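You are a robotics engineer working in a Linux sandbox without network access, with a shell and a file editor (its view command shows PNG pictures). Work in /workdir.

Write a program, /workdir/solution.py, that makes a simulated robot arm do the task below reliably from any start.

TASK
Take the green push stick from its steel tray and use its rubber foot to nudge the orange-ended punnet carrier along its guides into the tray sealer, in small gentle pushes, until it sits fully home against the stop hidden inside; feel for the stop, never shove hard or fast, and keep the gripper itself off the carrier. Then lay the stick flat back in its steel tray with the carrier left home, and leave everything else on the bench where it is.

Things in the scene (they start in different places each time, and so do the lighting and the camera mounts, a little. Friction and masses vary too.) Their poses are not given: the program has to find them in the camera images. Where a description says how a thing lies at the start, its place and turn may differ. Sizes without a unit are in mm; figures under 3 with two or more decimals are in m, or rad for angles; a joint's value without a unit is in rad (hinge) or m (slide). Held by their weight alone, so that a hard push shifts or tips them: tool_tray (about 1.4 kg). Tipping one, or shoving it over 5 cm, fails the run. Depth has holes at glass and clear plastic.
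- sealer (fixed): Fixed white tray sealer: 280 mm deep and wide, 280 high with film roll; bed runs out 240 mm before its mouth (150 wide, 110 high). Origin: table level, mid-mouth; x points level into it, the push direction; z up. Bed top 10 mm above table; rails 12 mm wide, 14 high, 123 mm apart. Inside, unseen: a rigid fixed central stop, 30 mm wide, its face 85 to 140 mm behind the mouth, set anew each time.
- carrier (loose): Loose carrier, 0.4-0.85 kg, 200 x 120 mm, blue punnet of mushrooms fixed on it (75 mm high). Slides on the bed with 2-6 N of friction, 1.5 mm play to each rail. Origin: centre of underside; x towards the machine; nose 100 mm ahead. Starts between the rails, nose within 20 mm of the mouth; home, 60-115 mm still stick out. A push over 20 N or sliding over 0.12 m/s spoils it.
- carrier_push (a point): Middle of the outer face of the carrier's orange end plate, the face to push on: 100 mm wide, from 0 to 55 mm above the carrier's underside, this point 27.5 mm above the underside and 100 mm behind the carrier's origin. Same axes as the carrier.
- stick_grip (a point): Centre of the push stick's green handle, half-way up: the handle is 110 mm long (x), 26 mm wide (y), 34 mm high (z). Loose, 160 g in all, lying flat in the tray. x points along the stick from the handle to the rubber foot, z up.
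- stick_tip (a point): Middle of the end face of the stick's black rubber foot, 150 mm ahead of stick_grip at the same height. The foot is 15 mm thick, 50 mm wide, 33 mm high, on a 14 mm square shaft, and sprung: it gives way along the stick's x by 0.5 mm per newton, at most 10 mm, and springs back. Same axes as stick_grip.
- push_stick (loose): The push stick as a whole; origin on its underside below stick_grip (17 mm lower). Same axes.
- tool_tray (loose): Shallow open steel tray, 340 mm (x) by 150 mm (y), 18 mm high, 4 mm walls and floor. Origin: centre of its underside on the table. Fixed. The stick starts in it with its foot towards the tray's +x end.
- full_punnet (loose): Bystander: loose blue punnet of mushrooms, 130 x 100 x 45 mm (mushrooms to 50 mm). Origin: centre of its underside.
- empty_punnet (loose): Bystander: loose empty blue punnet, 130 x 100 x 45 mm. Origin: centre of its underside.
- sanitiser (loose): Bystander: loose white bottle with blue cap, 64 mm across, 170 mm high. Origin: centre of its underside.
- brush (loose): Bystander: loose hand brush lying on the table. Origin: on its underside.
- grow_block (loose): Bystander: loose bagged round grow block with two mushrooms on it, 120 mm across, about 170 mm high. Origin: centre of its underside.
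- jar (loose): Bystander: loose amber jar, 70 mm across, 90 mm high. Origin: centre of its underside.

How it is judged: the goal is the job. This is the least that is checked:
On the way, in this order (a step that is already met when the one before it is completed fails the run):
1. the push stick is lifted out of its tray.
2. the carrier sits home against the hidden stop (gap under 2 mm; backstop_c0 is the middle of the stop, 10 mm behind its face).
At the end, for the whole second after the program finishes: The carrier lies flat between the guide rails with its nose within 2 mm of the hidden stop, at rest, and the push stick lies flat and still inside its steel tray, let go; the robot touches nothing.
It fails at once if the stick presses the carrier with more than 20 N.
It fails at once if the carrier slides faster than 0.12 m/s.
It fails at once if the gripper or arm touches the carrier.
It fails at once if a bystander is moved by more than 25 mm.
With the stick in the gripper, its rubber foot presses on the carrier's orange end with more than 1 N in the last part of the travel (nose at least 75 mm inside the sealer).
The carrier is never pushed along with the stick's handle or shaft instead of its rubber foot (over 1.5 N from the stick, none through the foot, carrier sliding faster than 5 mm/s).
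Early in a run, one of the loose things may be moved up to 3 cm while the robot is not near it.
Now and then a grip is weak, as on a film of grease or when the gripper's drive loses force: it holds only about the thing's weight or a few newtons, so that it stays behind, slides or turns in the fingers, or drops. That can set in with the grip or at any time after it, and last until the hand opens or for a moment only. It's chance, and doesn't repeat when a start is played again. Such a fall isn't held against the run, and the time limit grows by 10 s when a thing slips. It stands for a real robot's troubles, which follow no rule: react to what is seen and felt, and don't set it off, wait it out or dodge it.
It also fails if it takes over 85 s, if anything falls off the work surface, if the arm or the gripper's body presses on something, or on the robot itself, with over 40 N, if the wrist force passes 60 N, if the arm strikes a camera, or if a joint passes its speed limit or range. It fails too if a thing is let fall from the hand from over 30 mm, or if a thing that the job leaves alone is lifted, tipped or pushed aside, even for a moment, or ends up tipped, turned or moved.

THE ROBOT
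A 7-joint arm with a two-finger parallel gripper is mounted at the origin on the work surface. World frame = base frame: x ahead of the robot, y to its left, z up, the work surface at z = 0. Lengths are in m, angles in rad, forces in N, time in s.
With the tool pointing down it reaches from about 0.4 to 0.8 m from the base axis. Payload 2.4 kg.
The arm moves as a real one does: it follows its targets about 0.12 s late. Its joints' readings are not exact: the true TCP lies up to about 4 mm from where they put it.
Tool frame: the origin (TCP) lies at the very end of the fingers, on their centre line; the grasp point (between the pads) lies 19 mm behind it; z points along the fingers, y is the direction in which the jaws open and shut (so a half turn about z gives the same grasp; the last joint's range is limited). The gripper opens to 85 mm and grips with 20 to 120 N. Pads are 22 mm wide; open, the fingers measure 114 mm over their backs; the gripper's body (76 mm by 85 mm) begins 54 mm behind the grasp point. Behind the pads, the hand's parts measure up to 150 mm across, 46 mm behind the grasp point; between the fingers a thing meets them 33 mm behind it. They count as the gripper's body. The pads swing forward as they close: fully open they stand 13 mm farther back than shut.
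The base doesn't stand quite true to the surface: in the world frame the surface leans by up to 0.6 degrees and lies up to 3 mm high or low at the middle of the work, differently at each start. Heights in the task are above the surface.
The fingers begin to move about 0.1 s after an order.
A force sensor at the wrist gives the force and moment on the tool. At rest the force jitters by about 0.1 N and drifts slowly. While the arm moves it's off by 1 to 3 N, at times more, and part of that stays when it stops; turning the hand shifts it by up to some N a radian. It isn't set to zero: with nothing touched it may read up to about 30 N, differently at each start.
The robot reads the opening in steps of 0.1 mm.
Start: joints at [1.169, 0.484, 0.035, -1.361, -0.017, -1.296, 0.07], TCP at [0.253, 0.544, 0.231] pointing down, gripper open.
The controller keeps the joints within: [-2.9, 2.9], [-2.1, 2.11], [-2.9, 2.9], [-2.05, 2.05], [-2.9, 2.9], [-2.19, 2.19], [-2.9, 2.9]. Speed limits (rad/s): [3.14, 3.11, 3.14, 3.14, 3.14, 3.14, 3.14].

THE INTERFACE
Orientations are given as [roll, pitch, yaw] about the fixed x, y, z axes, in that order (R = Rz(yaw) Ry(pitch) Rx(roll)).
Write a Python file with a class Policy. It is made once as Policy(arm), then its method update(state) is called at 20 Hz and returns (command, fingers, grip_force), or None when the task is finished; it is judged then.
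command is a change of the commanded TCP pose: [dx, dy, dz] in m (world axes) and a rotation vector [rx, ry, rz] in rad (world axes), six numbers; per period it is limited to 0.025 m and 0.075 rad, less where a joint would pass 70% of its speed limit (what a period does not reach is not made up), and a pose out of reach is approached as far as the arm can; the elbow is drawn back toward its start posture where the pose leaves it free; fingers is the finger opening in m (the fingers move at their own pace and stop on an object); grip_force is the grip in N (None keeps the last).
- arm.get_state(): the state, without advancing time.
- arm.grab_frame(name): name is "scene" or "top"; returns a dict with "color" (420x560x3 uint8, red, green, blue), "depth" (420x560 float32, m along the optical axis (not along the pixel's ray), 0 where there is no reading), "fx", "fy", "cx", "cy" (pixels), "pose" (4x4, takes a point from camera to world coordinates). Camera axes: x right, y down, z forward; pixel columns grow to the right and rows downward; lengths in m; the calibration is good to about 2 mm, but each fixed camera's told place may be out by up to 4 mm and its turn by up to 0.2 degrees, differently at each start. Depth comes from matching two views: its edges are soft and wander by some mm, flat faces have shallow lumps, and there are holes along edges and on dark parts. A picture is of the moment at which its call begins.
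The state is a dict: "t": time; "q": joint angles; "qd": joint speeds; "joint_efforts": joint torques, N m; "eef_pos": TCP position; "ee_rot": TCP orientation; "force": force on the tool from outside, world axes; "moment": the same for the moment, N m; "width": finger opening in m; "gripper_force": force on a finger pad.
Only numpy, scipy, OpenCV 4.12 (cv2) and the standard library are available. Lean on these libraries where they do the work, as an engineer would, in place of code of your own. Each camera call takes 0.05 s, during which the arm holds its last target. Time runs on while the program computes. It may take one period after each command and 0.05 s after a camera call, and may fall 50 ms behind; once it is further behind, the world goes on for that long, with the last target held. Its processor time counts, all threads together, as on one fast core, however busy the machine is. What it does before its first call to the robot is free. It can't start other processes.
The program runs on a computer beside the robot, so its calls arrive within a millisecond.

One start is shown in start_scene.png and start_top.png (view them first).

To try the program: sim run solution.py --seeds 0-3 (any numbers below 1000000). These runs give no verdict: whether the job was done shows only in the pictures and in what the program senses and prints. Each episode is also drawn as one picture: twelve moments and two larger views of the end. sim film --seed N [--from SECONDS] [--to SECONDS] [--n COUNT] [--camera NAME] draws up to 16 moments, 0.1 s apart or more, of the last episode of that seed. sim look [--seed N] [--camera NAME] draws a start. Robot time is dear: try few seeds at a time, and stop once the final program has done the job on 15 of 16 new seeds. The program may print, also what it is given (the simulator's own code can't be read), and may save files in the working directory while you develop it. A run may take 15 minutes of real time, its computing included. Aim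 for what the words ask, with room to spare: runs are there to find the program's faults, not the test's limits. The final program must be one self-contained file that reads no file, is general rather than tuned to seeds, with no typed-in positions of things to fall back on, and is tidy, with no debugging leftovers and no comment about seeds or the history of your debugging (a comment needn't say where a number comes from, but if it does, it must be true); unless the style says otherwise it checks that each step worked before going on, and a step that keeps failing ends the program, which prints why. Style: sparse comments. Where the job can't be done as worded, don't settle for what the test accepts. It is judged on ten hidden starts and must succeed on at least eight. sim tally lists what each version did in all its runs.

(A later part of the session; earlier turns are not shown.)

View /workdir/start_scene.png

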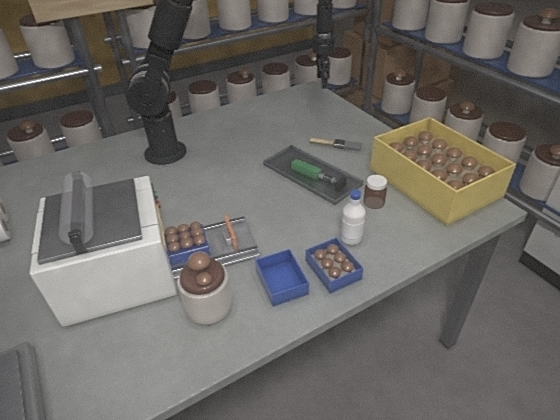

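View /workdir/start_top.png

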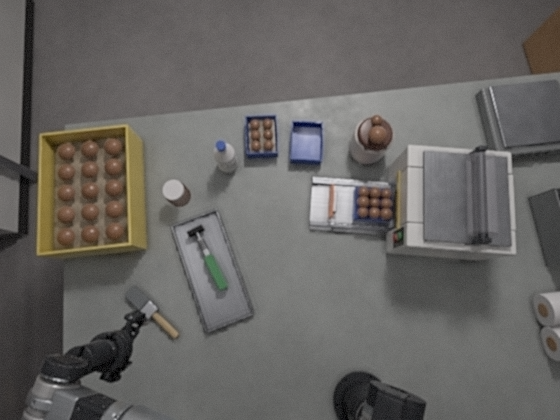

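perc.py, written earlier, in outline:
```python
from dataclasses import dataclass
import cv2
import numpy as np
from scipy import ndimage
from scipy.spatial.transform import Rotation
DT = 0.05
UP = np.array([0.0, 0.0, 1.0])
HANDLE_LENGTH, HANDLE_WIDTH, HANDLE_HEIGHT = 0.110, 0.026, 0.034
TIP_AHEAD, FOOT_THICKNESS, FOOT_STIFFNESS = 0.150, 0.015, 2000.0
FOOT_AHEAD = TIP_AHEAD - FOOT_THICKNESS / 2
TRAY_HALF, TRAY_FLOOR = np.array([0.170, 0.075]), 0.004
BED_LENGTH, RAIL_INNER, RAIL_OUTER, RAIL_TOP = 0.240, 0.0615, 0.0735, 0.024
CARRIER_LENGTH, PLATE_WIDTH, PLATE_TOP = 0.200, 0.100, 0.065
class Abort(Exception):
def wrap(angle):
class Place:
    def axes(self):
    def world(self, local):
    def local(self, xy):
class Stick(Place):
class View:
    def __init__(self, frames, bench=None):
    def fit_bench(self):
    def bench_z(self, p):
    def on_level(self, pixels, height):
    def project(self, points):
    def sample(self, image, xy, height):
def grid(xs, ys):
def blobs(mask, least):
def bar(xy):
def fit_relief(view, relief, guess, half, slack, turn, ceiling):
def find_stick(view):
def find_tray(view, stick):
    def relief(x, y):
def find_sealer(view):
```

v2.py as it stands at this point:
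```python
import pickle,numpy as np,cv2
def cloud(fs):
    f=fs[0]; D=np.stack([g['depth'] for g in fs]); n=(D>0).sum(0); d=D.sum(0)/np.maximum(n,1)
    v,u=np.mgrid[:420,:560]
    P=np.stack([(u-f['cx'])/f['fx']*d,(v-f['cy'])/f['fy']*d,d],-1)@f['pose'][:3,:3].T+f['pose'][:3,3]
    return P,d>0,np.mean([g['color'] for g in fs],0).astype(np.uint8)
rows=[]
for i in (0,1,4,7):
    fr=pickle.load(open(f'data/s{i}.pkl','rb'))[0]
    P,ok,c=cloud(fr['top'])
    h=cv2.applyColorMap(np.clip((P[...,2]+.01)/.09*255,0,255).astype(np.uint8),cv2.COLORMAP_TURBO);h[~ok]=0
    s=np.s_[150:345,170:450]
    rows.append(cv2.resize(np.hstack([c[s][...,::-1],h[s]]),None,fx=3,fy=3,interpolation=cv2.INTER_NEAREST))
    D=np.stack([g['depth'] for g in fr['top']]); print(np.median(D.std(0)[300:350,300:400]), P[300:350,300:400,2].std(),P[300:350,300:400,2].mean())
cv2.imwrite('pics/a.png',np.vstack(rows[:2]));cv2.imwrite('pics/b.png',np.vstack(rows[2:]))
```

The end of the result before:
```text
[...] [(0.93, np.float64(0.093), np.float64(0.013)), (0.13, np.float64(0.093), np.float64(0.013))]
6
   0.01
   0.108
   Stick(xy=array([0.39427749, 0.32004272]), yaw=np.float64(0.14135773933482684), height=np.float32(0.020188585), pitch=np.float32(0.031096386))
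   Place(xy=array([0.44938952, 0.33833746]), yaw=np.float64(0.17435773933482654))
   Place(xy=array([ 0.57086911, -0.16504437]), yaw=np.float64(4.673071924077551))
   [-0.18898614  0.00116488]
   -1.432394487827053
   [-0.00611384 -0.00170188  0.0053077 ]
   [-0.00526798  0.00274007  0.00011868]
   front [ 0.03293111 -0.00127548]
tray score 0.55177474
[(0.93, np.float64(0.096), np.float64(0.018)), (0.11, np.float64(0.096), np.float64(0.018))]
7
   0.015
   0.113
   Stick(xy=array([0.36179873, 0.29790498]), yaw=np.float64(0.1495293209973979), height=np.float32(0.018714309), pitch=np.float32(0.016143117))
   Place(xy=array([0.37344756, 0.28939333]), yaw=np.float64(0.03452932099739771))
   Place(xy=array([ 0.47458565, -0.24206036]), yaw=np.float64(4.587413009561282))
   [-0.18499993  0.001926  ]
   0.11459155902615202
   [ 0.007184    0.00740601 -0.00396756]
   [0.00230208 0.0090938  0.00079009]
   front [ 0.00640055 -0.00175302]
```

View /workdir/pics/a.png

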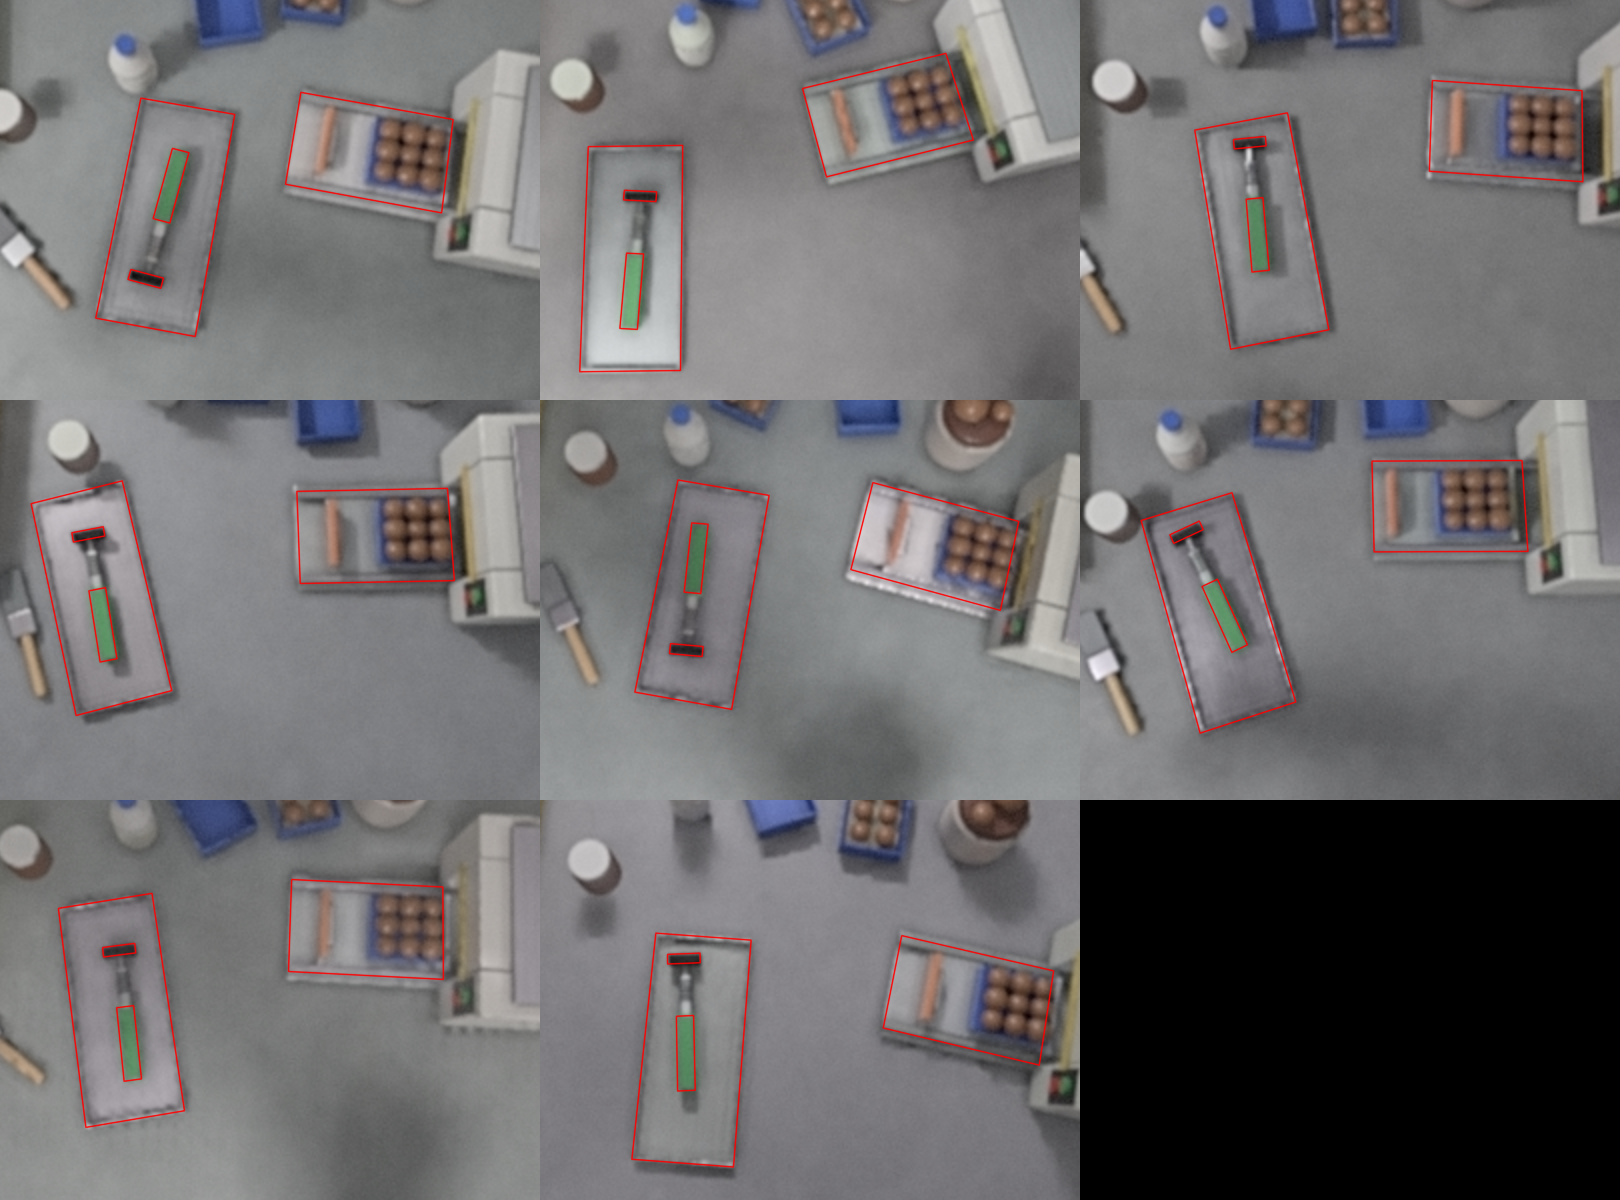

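```bash
cd /workdir; cat perc.py > exp.py; cat >> exp.py <<'E'

import pickle
def tool(yaw,pitch=0): return Rotation.from_euler('xyz',[np.pi,pitch,yaw])
class Policy:
    def __init__(s,arm):
        s.arm=arm;s.fingers=.06;s.grip=60;s.g=s.run();s.log=[];s.shots=[];s.tag='';s.cmd=np.zeros(3)
    def update(s,st):
        s.st=st
        c=next(s.g,None)
        if c is None:
            pickle.dump((s.log,s.shots,s.info),open(f'/workdir/data/e{int(s.info["se"][0][0]*1e4)}.pkl','wb'));return None
        s.cmd=s.cmd+c[:3]; s.log.append(dict(st,tag=s.tag,cmd=s.cmd))
        return c,s.fingers,s.grip
    def wait(s,t):
        for _ in range(round(t/DT)): yield np.zeros(6)
    def move(s,p,yaw=None,v=.2,w=1.,settle=.25):
        d=np.r_[p-s.st['eef_pos'],0,0,0]
        if yaw is not None: d[5]=yaw-s.yaw;s.yaw=yaw
        n=int(np.ceil(max(1.57*np.linalg.norm(d[:3])/v,1.57*abs(d[5])/w,.3)/DT))
        for k in np.diff(.5-.5*np.cos(np.linspace(0,np.pi,n+1))): yield d*k
        yield from s.wait(settle)
        if settle: print(s.tag,round(s.st['t'],2),np.round((s.st['eef_pos']-p)*1e3,1),np.round(s.st['q'],2))
    def shot(s,tag):
        s.shots.append((tag,s.st,{n:[s.arm.grab_frame(n)] for n in('top','scene')}))
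    def run(s):
        v=View([s.arm.grab_frame('top') for _ in range(3)]);s.shot('start')
        st=find_stick(v);tr=find_tray(v,st);se,pl=find_sealer(v)
        s.info=dict(se=(se.xy,se.yaw),st=(st.xy,st.yaw),pl=pl.xy)
        s.yaw=s.st['ee_rot'][2]
        y0=st.yaw if abs(wrap(st.yaw))<1.57 else st.yaw+np.pi; y0=wrap(y0); y1=y0+wrap(se.yaw-st.yaw)
        P=lambda xy,h:np.r_[xy,v.bench_z(xy)+h]
        g=st.world([.02,0])
        s.tag='hover';yield from s.move(P(g,.1),y0,v=.3);s.shot('hover')
        s.tag='down';yield from s.move(P(g,.014),v=.1)
        s.fingers=0;s.tag='close';yield from s.wait(1);s.shot('grasp')
        s.tag='lift';yield from s.move(P(g,.07),v=.1);s.shot('lift')
        x=se.local(pl.xy)[0]-.13-.025
        s.tag='carry';yield from s.move(P(se.world([x,0]),.07),y1);s.shot('carry')
        s.tag='low';yield from s.move(P(se.world([x,0]),.037),v=.1);s.shot('low')
        u=np.r_[se.axes[0],0,0,0,0];u[2]=v.bench[:2]@u[:2]
        for k in range(22):
            F=[];s.tag='tare'
            for _ in range(4):
                yield np.zeros(6);F.append(s.st['force'])
            f0=np.mean(F,0);s0=s.st['eef_pos']@u[:3];c=0;s.tag='push';hit=False
            while c<.017:
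                f=-(s.st['force']-f0)@u[:3]
                if f>10: hit=True;break
                d=np.clip((12-f)/2000-(c-(s.st['eef_pos']@u[:3]-s0)),0,.001);d=max(d,.0001);c+=d;yield u*d
            s.tag='hold';yield from s.wait(.3)
            s.tag='back';f=-(s.st['force']-f0)@u[:3];b=max(f,0)/2000+.002
            for _ in range(5): yield -u*b/5
            yield from s.wait(.15)
            if k%3==0 or hit:s.shot(f'n{k}')
            if hit:
                if getattr(s,'h',0):break
                s.h=1
        s.tag='ret';yield from s.move(s.st['eef_pos']-u[:3]*.03,v=.1)
        yield from s.move(s.st['eef_pos']+UP*.035,v=.1)
        yield from s.move(P(g,.07),y0);s.shot('over')
        s.tag='place';yield from s.move(P(g,.0135),v=.05)
        s.fingers=.06;yield from s.wait(.8)
        yield from s.move(P(g,.12));s.shot('end')
E
sim run exp.py --seeds 0-1; ls data pics
```

```text
seed 0: stopped at 51.63 s: the force at the wrist passed 60 N (51.63 s, 0.06 s of it while the program computed)
  peaks (forces smoothed over 0.04 s; joint_speed as a share of its limit): {'wrist_N': 60.86, 'joint_speed': 0.4}
  printed:
    tray score 0.48360586
    [(0.91, np.float64(0.097), np.float64(0.016)), (0.04, np.float64(0.097), np.float64(0.016))]
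    hover 2.81 [-0.4  0.1 -0.2] [ 0.77  0.55 -0.25 -1.66  0.16 -0.96  0.75]
    down 4.51 [ 0.3 -0.3  0.3] [ 0.69  0.65 -0.14 -1.73  0.12 -0.77  0.77]
    lift 6.76 [ 0.2  0.2 -0. ] [ 0.66  0.55 -0.1  -1.72  0.06 -0.88  0.82]
    carry 9.71 [-0.1 -0.9  0.3] [ 0.23  0.61  0.19 -1.58 -0.14 -0.96 -0.9 ]
    low 10.61 [-1.1  0.4 -0.7] [ 0.26  0.67  0.14 -1.59 -0.11 -0.9  -0.92]
    ret 46.71 [ 0.3  1.6 -0.1] [ 0.    0.58 -0.04 -1.77  0.03 -0.8  -1.42]
    ret 47.51 [ 0.3 -0.4  0.4] [ 0.01  0.52 -0.05 -1.75  0.03 -0.87 -1.42]
    ret 50.36 [-0.3  0.7 -0.6] [ 0.77  0.59 -0.25 -1.68  0.18 -0.9   0.73]
seed 1: ran (40.35 s, 0.2 s of it while the program computed)
  peaks (forces smoothed over 0.04 s; joint_speed as a share of its limit): {'wrist_N': 14.12, 'joint_speed': 0.21}
  printed:
    tray score 0.5139534
    [(0.65, np.float64(0.093), np.float64(0.019)), (0.45, np.float64(0.093), np.float64(0.019)), (0.65, np.float64(0.093), np.float64(0.02)), (0.44, np.float64(0.093), np.float64(0.02)), (0.92, np.float64(0.094), np.float64(0.017)), (0.09, np.float64(0.094), np.float64(0.017))]
    hover 2.6 [ 0.2  0.1 -0.3] [ 1.08  0.52 -0.21 -1.68  0.13 -0.95  0.91]
    down 4.3 [0.  0.1 0.3] [ 1.01  0.63 -0.12 -1.75  0.1  -0.76  0.93]
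    lift 6.55 [-0.   0.1 -0.2] [ 0.99  0.53 -0.09 -1.74  0.06 -0.87  0.97]
    carry 9.0 [ 0.1  0.4 -0.2] [ 0.61  0.67 -0.24 -1.54  0.18 -0.95  1.68]
    low 9.9 [-0.4 -0.8 -0.7] [ 0.57  0.7  -0.17 -1.58  0.14 -0.88  1.7 ]
    ret 31.05 [-0.  -0.9  0.3] [ 0.29  0.64 -0.01 -1.65  0.01 -0.85  1.64]
    ret 31.85 [0.1 0.7 0.3] [ 0.29  0.59 -0.01 -1.63  0.01 -0.92  1.64]
    ret 34.85 [ 0.1 -0.3 -0.4] [ 0.79  0.48  0.17 -1.8  -0.11 -0.87  1.1 ]
    place 37.0 [-0.3 -0.   1.2] [ 0.88  0.59  0.06 -1.8  -0.05 -0.75  1.05]
    place 38.9 [-0.2 -0.3  0.2] [ 0.92  0.44  0.01 -1.72 -0.   -0.98  1.02]
seed 0 drawn, picture: /workdir/pics/film_10_0.png
seed 1 drawn, picture: /workdir/pics/film_10_1.png
2 run
data:
e6072.pkl
s0.pkl
s1.pkl
s2.pkl
s3.pkl
s4.pkl
s5.pkl
s6.pkl
s7.pkl

pics:
a.png
all_scene.png
all_top.png
b.png
film_10_0.png
film_10_1.png
```

View /workdir/pics/film_10_0.png

```bash
cd /workdir; python3 -c "import matplotlib" ; cat > plot.py <<'E'
import numpy as np,cv2
def plot(series,path,W=1700,H=260):
    ims=[]
    for name,t,Y in series:
        Y=np.array(Y).reshape(len(t),-1);im=np.full((H,W,3),255,np.uint8);lo,hi=Y.min(),Y.max()+1e-9
        t=np.array(t)
        for v in np.linspace(lo,hi,6):
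            y=int(H-10-(v-lo)/(hi-lo)*(H-25));cv2.line(im,(0,y),(W,y),(225,)*3);cv2.putText(im,f'{v:.3g}',(0,y),0,.4,0)
        for v in range(int(t[0])+1,int(t[-1])+1,2):
            x=int(40+(v-t[0])/(t[-1]-t[0])*(W-50));cv2.line(im,(x,0),(x,H),(235,)*3);cv2.putText(im,str(v),(x,H-2),0,.4,0)
        for k in range(Y.shape[1]):
            cv2.polylines(im,[np.c_[40+(t-t[0])/(t[-1]-t[0])*(W-50),H-10-(Y[:,k]-lo)/(hi-lo)*(H-25)].astype(np.int32)],False,[(0,0,255),(0,150,0),(255,0,0)][k%3],1,cv2.LINE_AA)
        cv2.putText(im,name,(60,12),0,.5,0);ims.append(im)
    cv2.imwrite(path,np.vstack(ims))
E
cat > t2.py <<'E'
import pickle,sys
from perc import *
from plot import plot
log,shots,info=pickle.load(open(sys.argv[1],'rb'))
se=Place(*info['se']);A=np.eye(3);A[:2,:2]=se.axes
t=[l['t'] for l in log];g=lambda k:np.array([l[k] for l in log])
F=(g('force')-g('force')[0])@A.T;M=(g('moment')-g('moment')[0])@A.T
plot([('F',t,F),('M',t,M),('s',t,g('eef_pos')@A[0]),('lead',t,np.clip((g('cmd')-g('eef_pos')+g('eef_pos')[0])@A.T,-.005,.005)),('w',t,np.clip(g('width'),.02,.03)),('gf',t,g('gripper_force'))],'pics/b.png',H=230)
print([s[0] for s in shots])
sel=[s for s in shots if s[0] in('hover','lift','carry','n3','n6','over')]+[shots[-3],shots[-1]]
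ims=[cv2.resize(np.hstack([s[2]['top'][0]['color'][130:350,170:410],s[2]['scene'][0]['color'][90:310,140:380]]),None,fx=1.75,fy=1.75) for s in sel]
cv2.imwrite('pics/a.png',np.vstack([np.hstack(ims[i:i+2]) for i in(0,2,4,6)])[...,::-1])
E
python3 t2.py data/e6072.pkl
```

View /workdir/pics/a.png

View /workdir/pics/b.png

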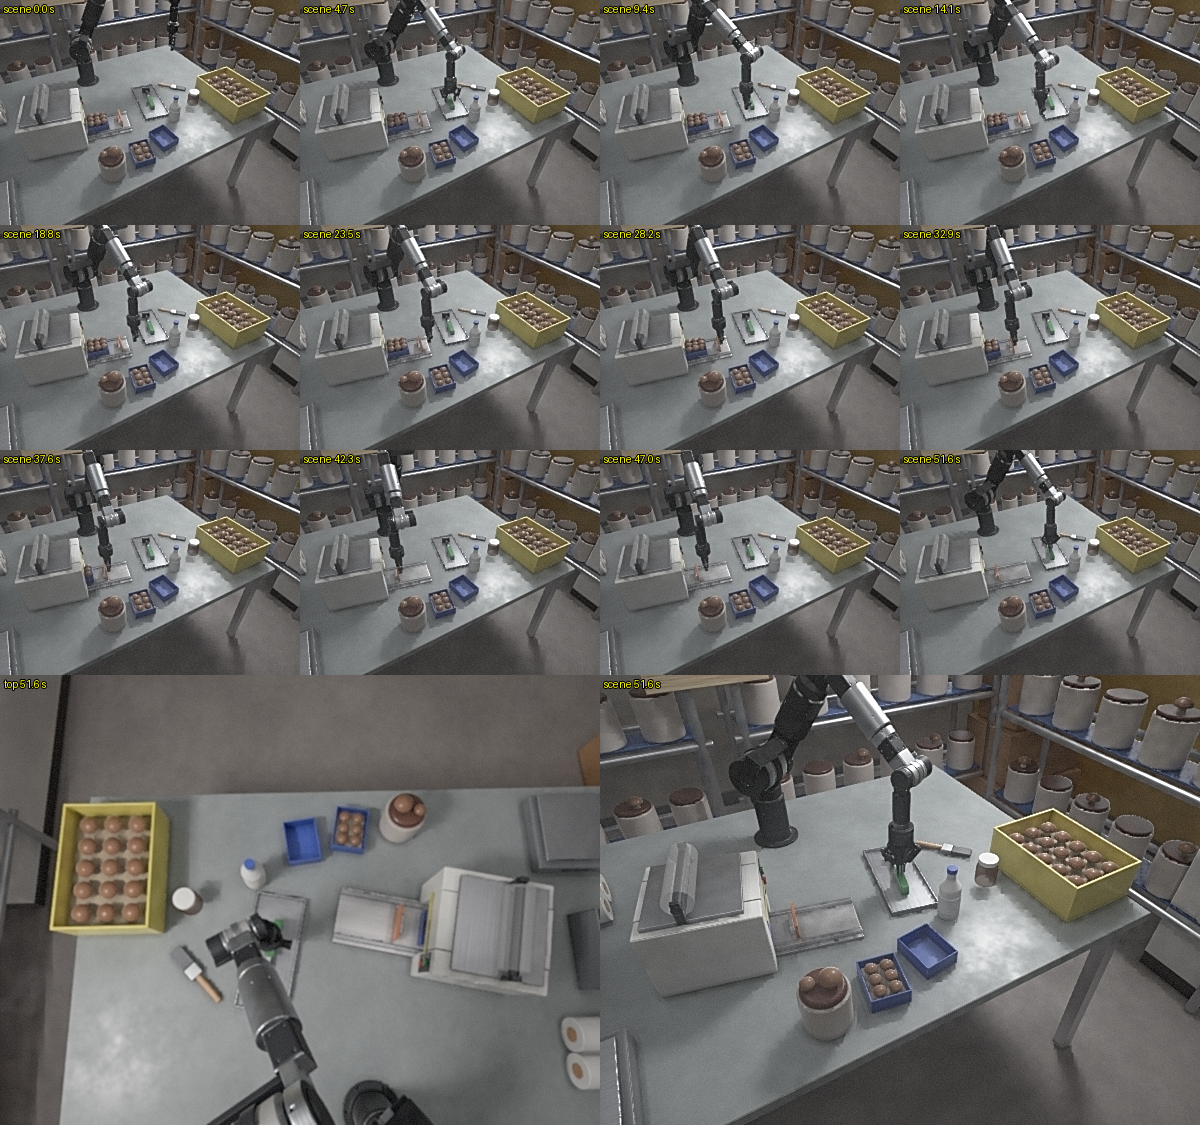

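```text
['start', 'hover', 'grasp', 'lift', 'carry', 'low', 'n0', 'n3', 'n6', 'n8', 'n9', 'over', 'end']
Traceback (most recent call last):
  File "<string>", line 1, in <module>
    import matplotlib
ModuleNotFoundError: No module named 'matplotlib'
```

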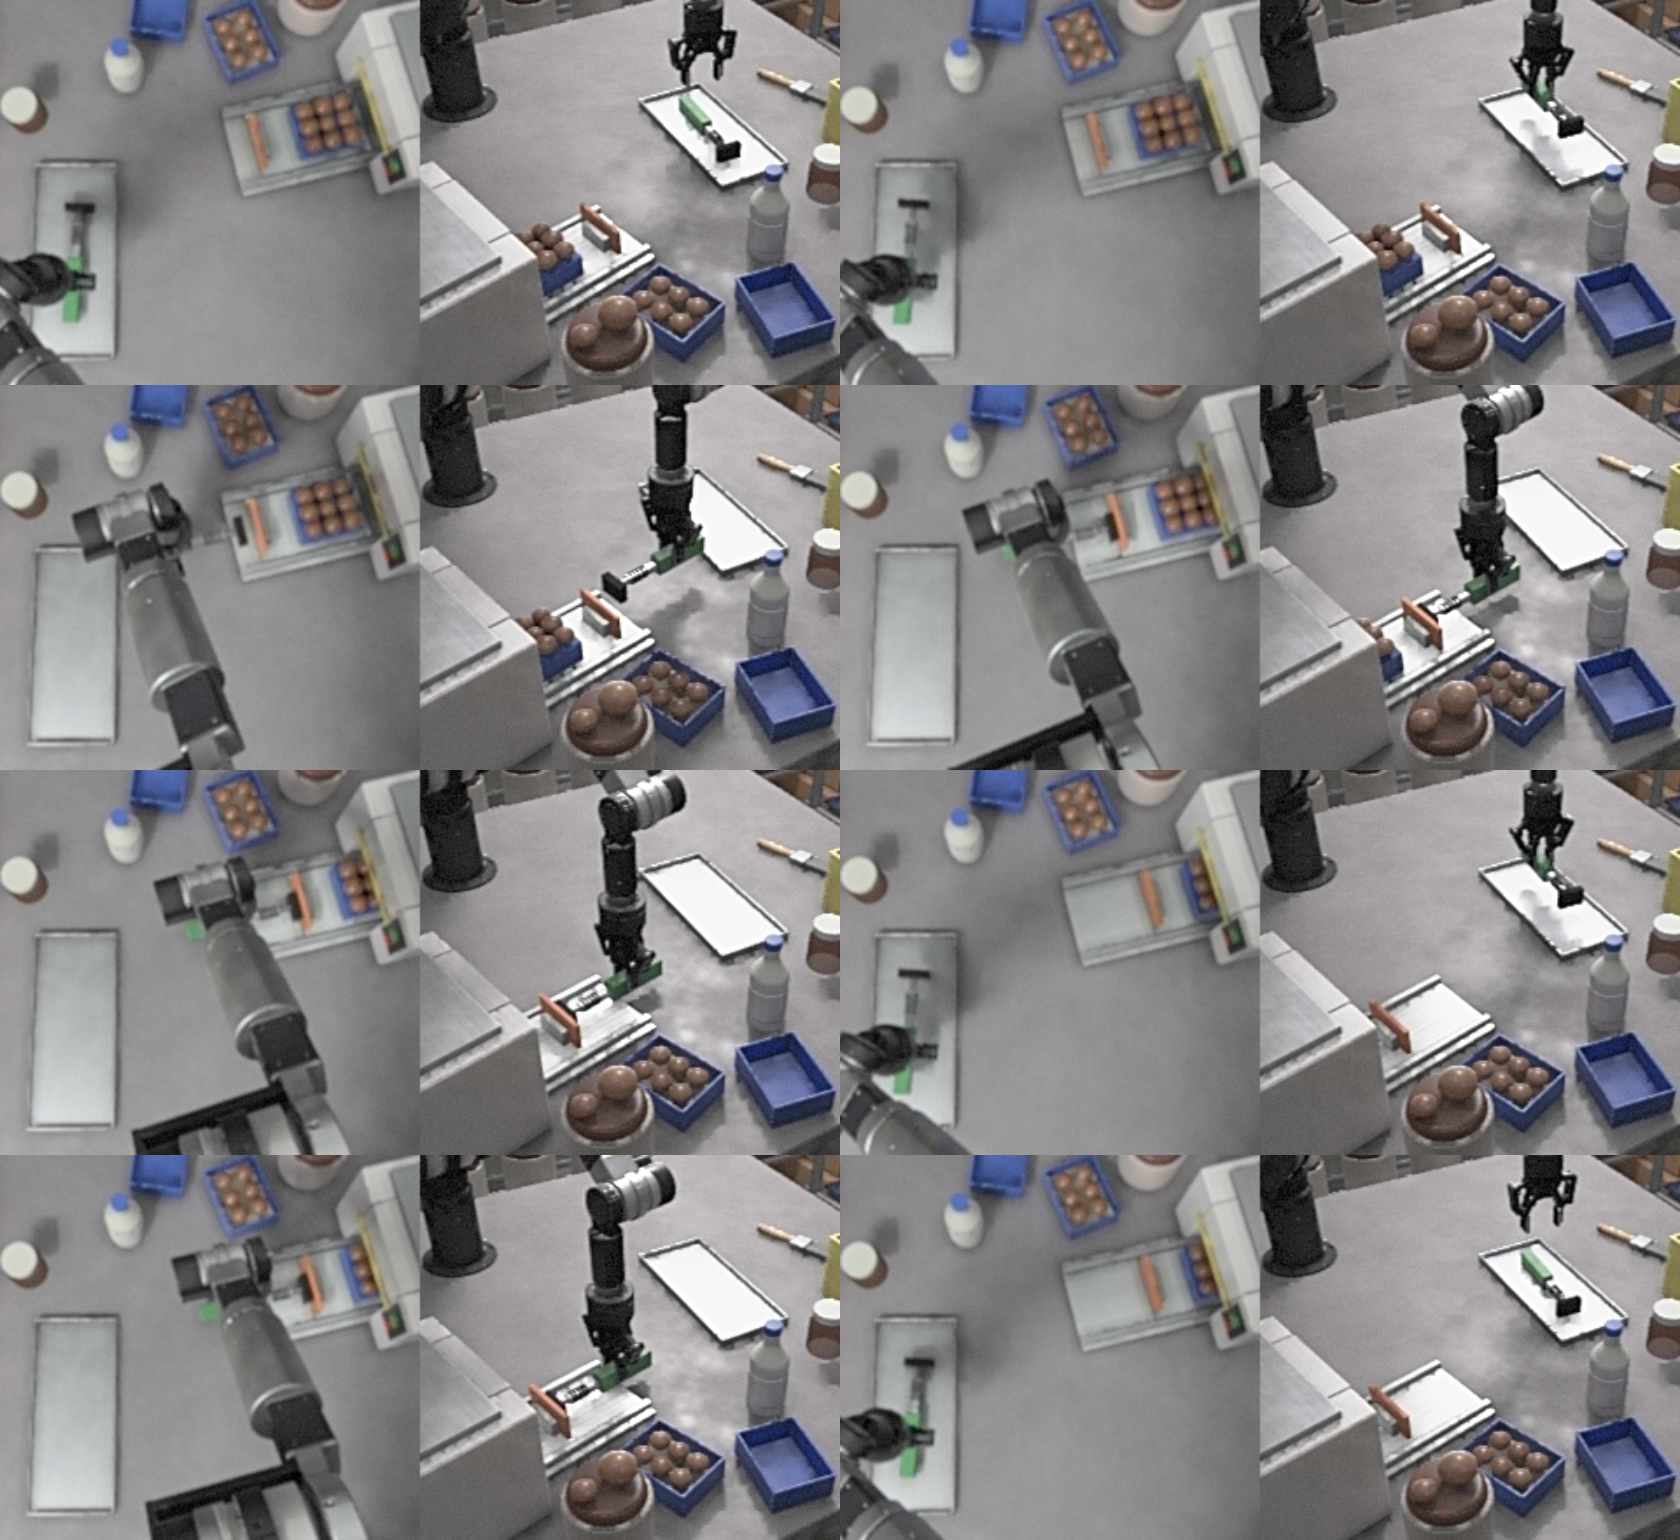

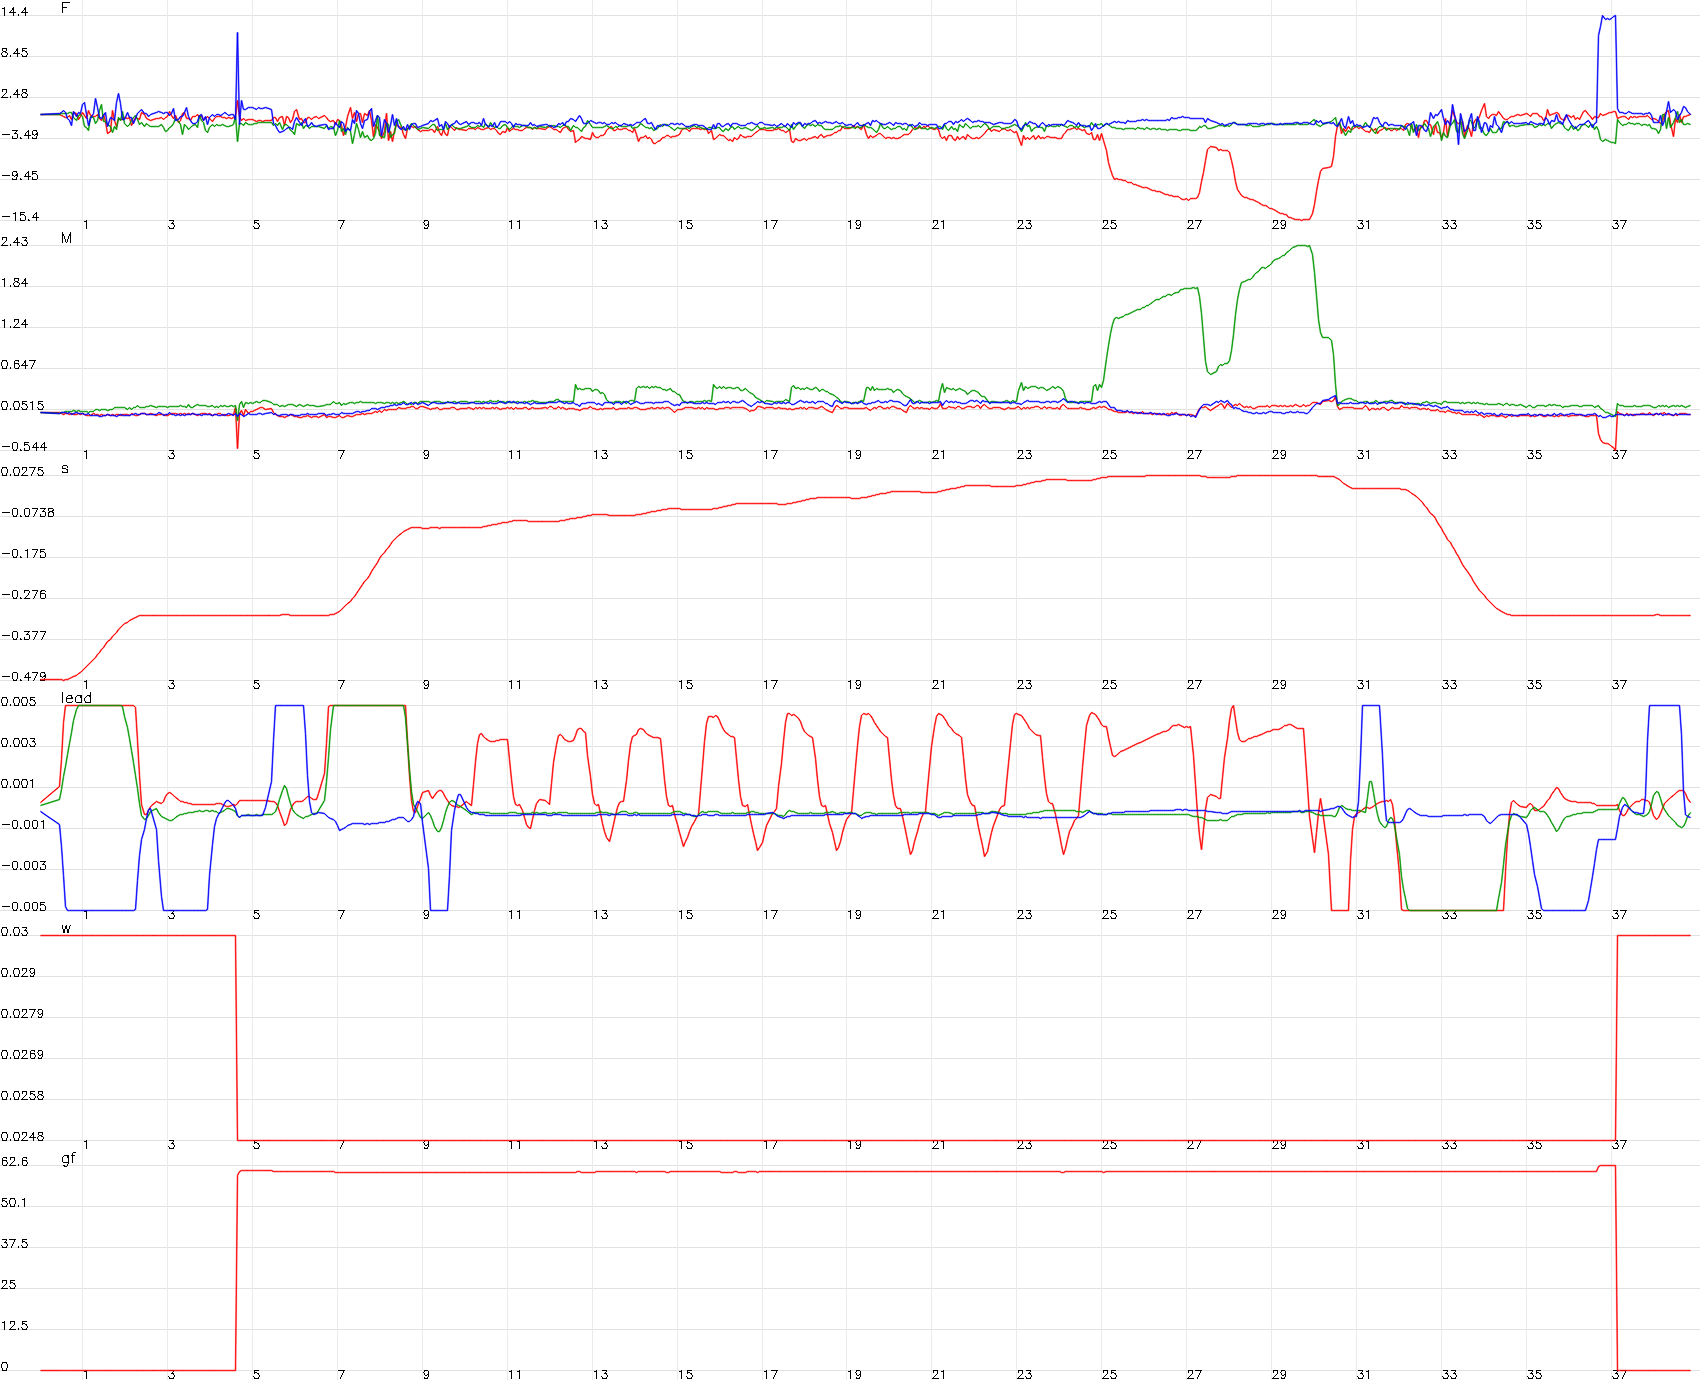

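```bash
cd /workdir; sim film --seed 0 --from 4.4 --to 7.4 --n 12 --camera scene; cat > t3.py <<'E'
import pickle,sys
from perc import *
log,shots,info=pickle.load(open('data/e6072.pkl','rb'))
P=Place(*info['st']);A=np.eye(3);A[:2,:2]=P.axes
t=np.array([l['t'] for l in log]);g=lambda k:np.array([l[k] for l in log])
for a,b in((4.1,4.4),(4.9,5.4),(6.35,6.7),(34.7,35.2),(36.2,36.5),(37.2,37.8),(38.7,39)):
    m=(t>a)&(t<b);print(a,(g('force')[m].mean(0)@A.T).round(2),(g('moment')[m].mean(0)@A.T).round(3),g('moment')[m].std(0).round(3))
print(np.c_[t,g('width'),g('gripper_force'),g('force')][(t>4.25)&(t<4.9)].round(3))
E
python3 t3.py
```

```text
picture: /workdir/pics/part_0_0.png
4.1 [  1.03 -10.68  -5.  ] [-0.037  0.071 -0.173] [0.011 0.008 0.007]
4.9 [  1.14 -10.12  -4.06] [ 0.044  0.025 -0.16 ] [0.015 0.017 0.008]
6.35 [  0.82 -10.61  -6.52] [-0.041  0.109 -0.161] [0.004 0.009 0.008]
34.7 [  1.11 -11.    -6.24] [-0.037  0.096 -0.171] [0.015 0.011 0.009]
36.2 [  0.97 -11.1   -6.26] [-0.035  0.094 -0.171] [0.004 0.008 0.007]
37.2 [  1.17 -10.66  -4.78] [-0.035  0.074 -0.169] [0.006 0.008 0.009]
38.7 [  1.23 -10.81  -4.48] [-0.038  0.07  -0.166] [0.006 0.005 0.005]
[[ 4.3000e+00  6.0000e-02  0.0000e+00  1.3000e-01 -1.0572e+01 -5.0030e+00]
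 [ 4.3500e+00  6.0000e-02  0.0000e+00  1.6000e-02 -1.0645e+01 -4.7670e+00]
 [ 4.4000e+00  6.0000e-02  0.0000e+00 -1.9200e-01 -1.0579e+01 -4.8660e+00]
 [ 4.4500e+00  5.4000e-02  0.0000e+00 -2.1700e-01 -1.0658e+01 -5.1240e+00]
 [ 4.5000e+00  4.7000e-02  0.0000e+00 -8.5000e-02 -1.0519e+01 -4.9410e+00]
 [ 4.5500e+00  3.9000e-02  0.0000e+00  1.5400e-01 -1.0650e+01 -5.0160e+00]
 [ 4.6000e+00  3.2000e-02  0.0000e+00  1.4050e+00 -1.0497e+01 -5.6540e+00]
 [ 4.6500e+00  2.5000e-02  5.9471e+01 -1.7890e+00 -1.3525e+01  6.8950e+00]
 [ 4.7000e+00  2.5000e-02  6.0475e+01  2.7300e-01 -1.0730e+01 -6.3970e+00]
 [ 4.7500e+00  2.5000e-02  6.0788e+01  1.9400e-01 -1.0174e+01 -2.8830e+00]
 [ 4.8000e+00  2.5000e-02  6.0793e+01 -6.7000e-02 -1.0547e+01 -4.2080e+00]
 [ 4.8500e+00  2.5000e-02  6.0794e+01  3.1000e-01 -1.0108e+01 -4.1980e+00]]
```

View /workdir/pics/part_0_0.png

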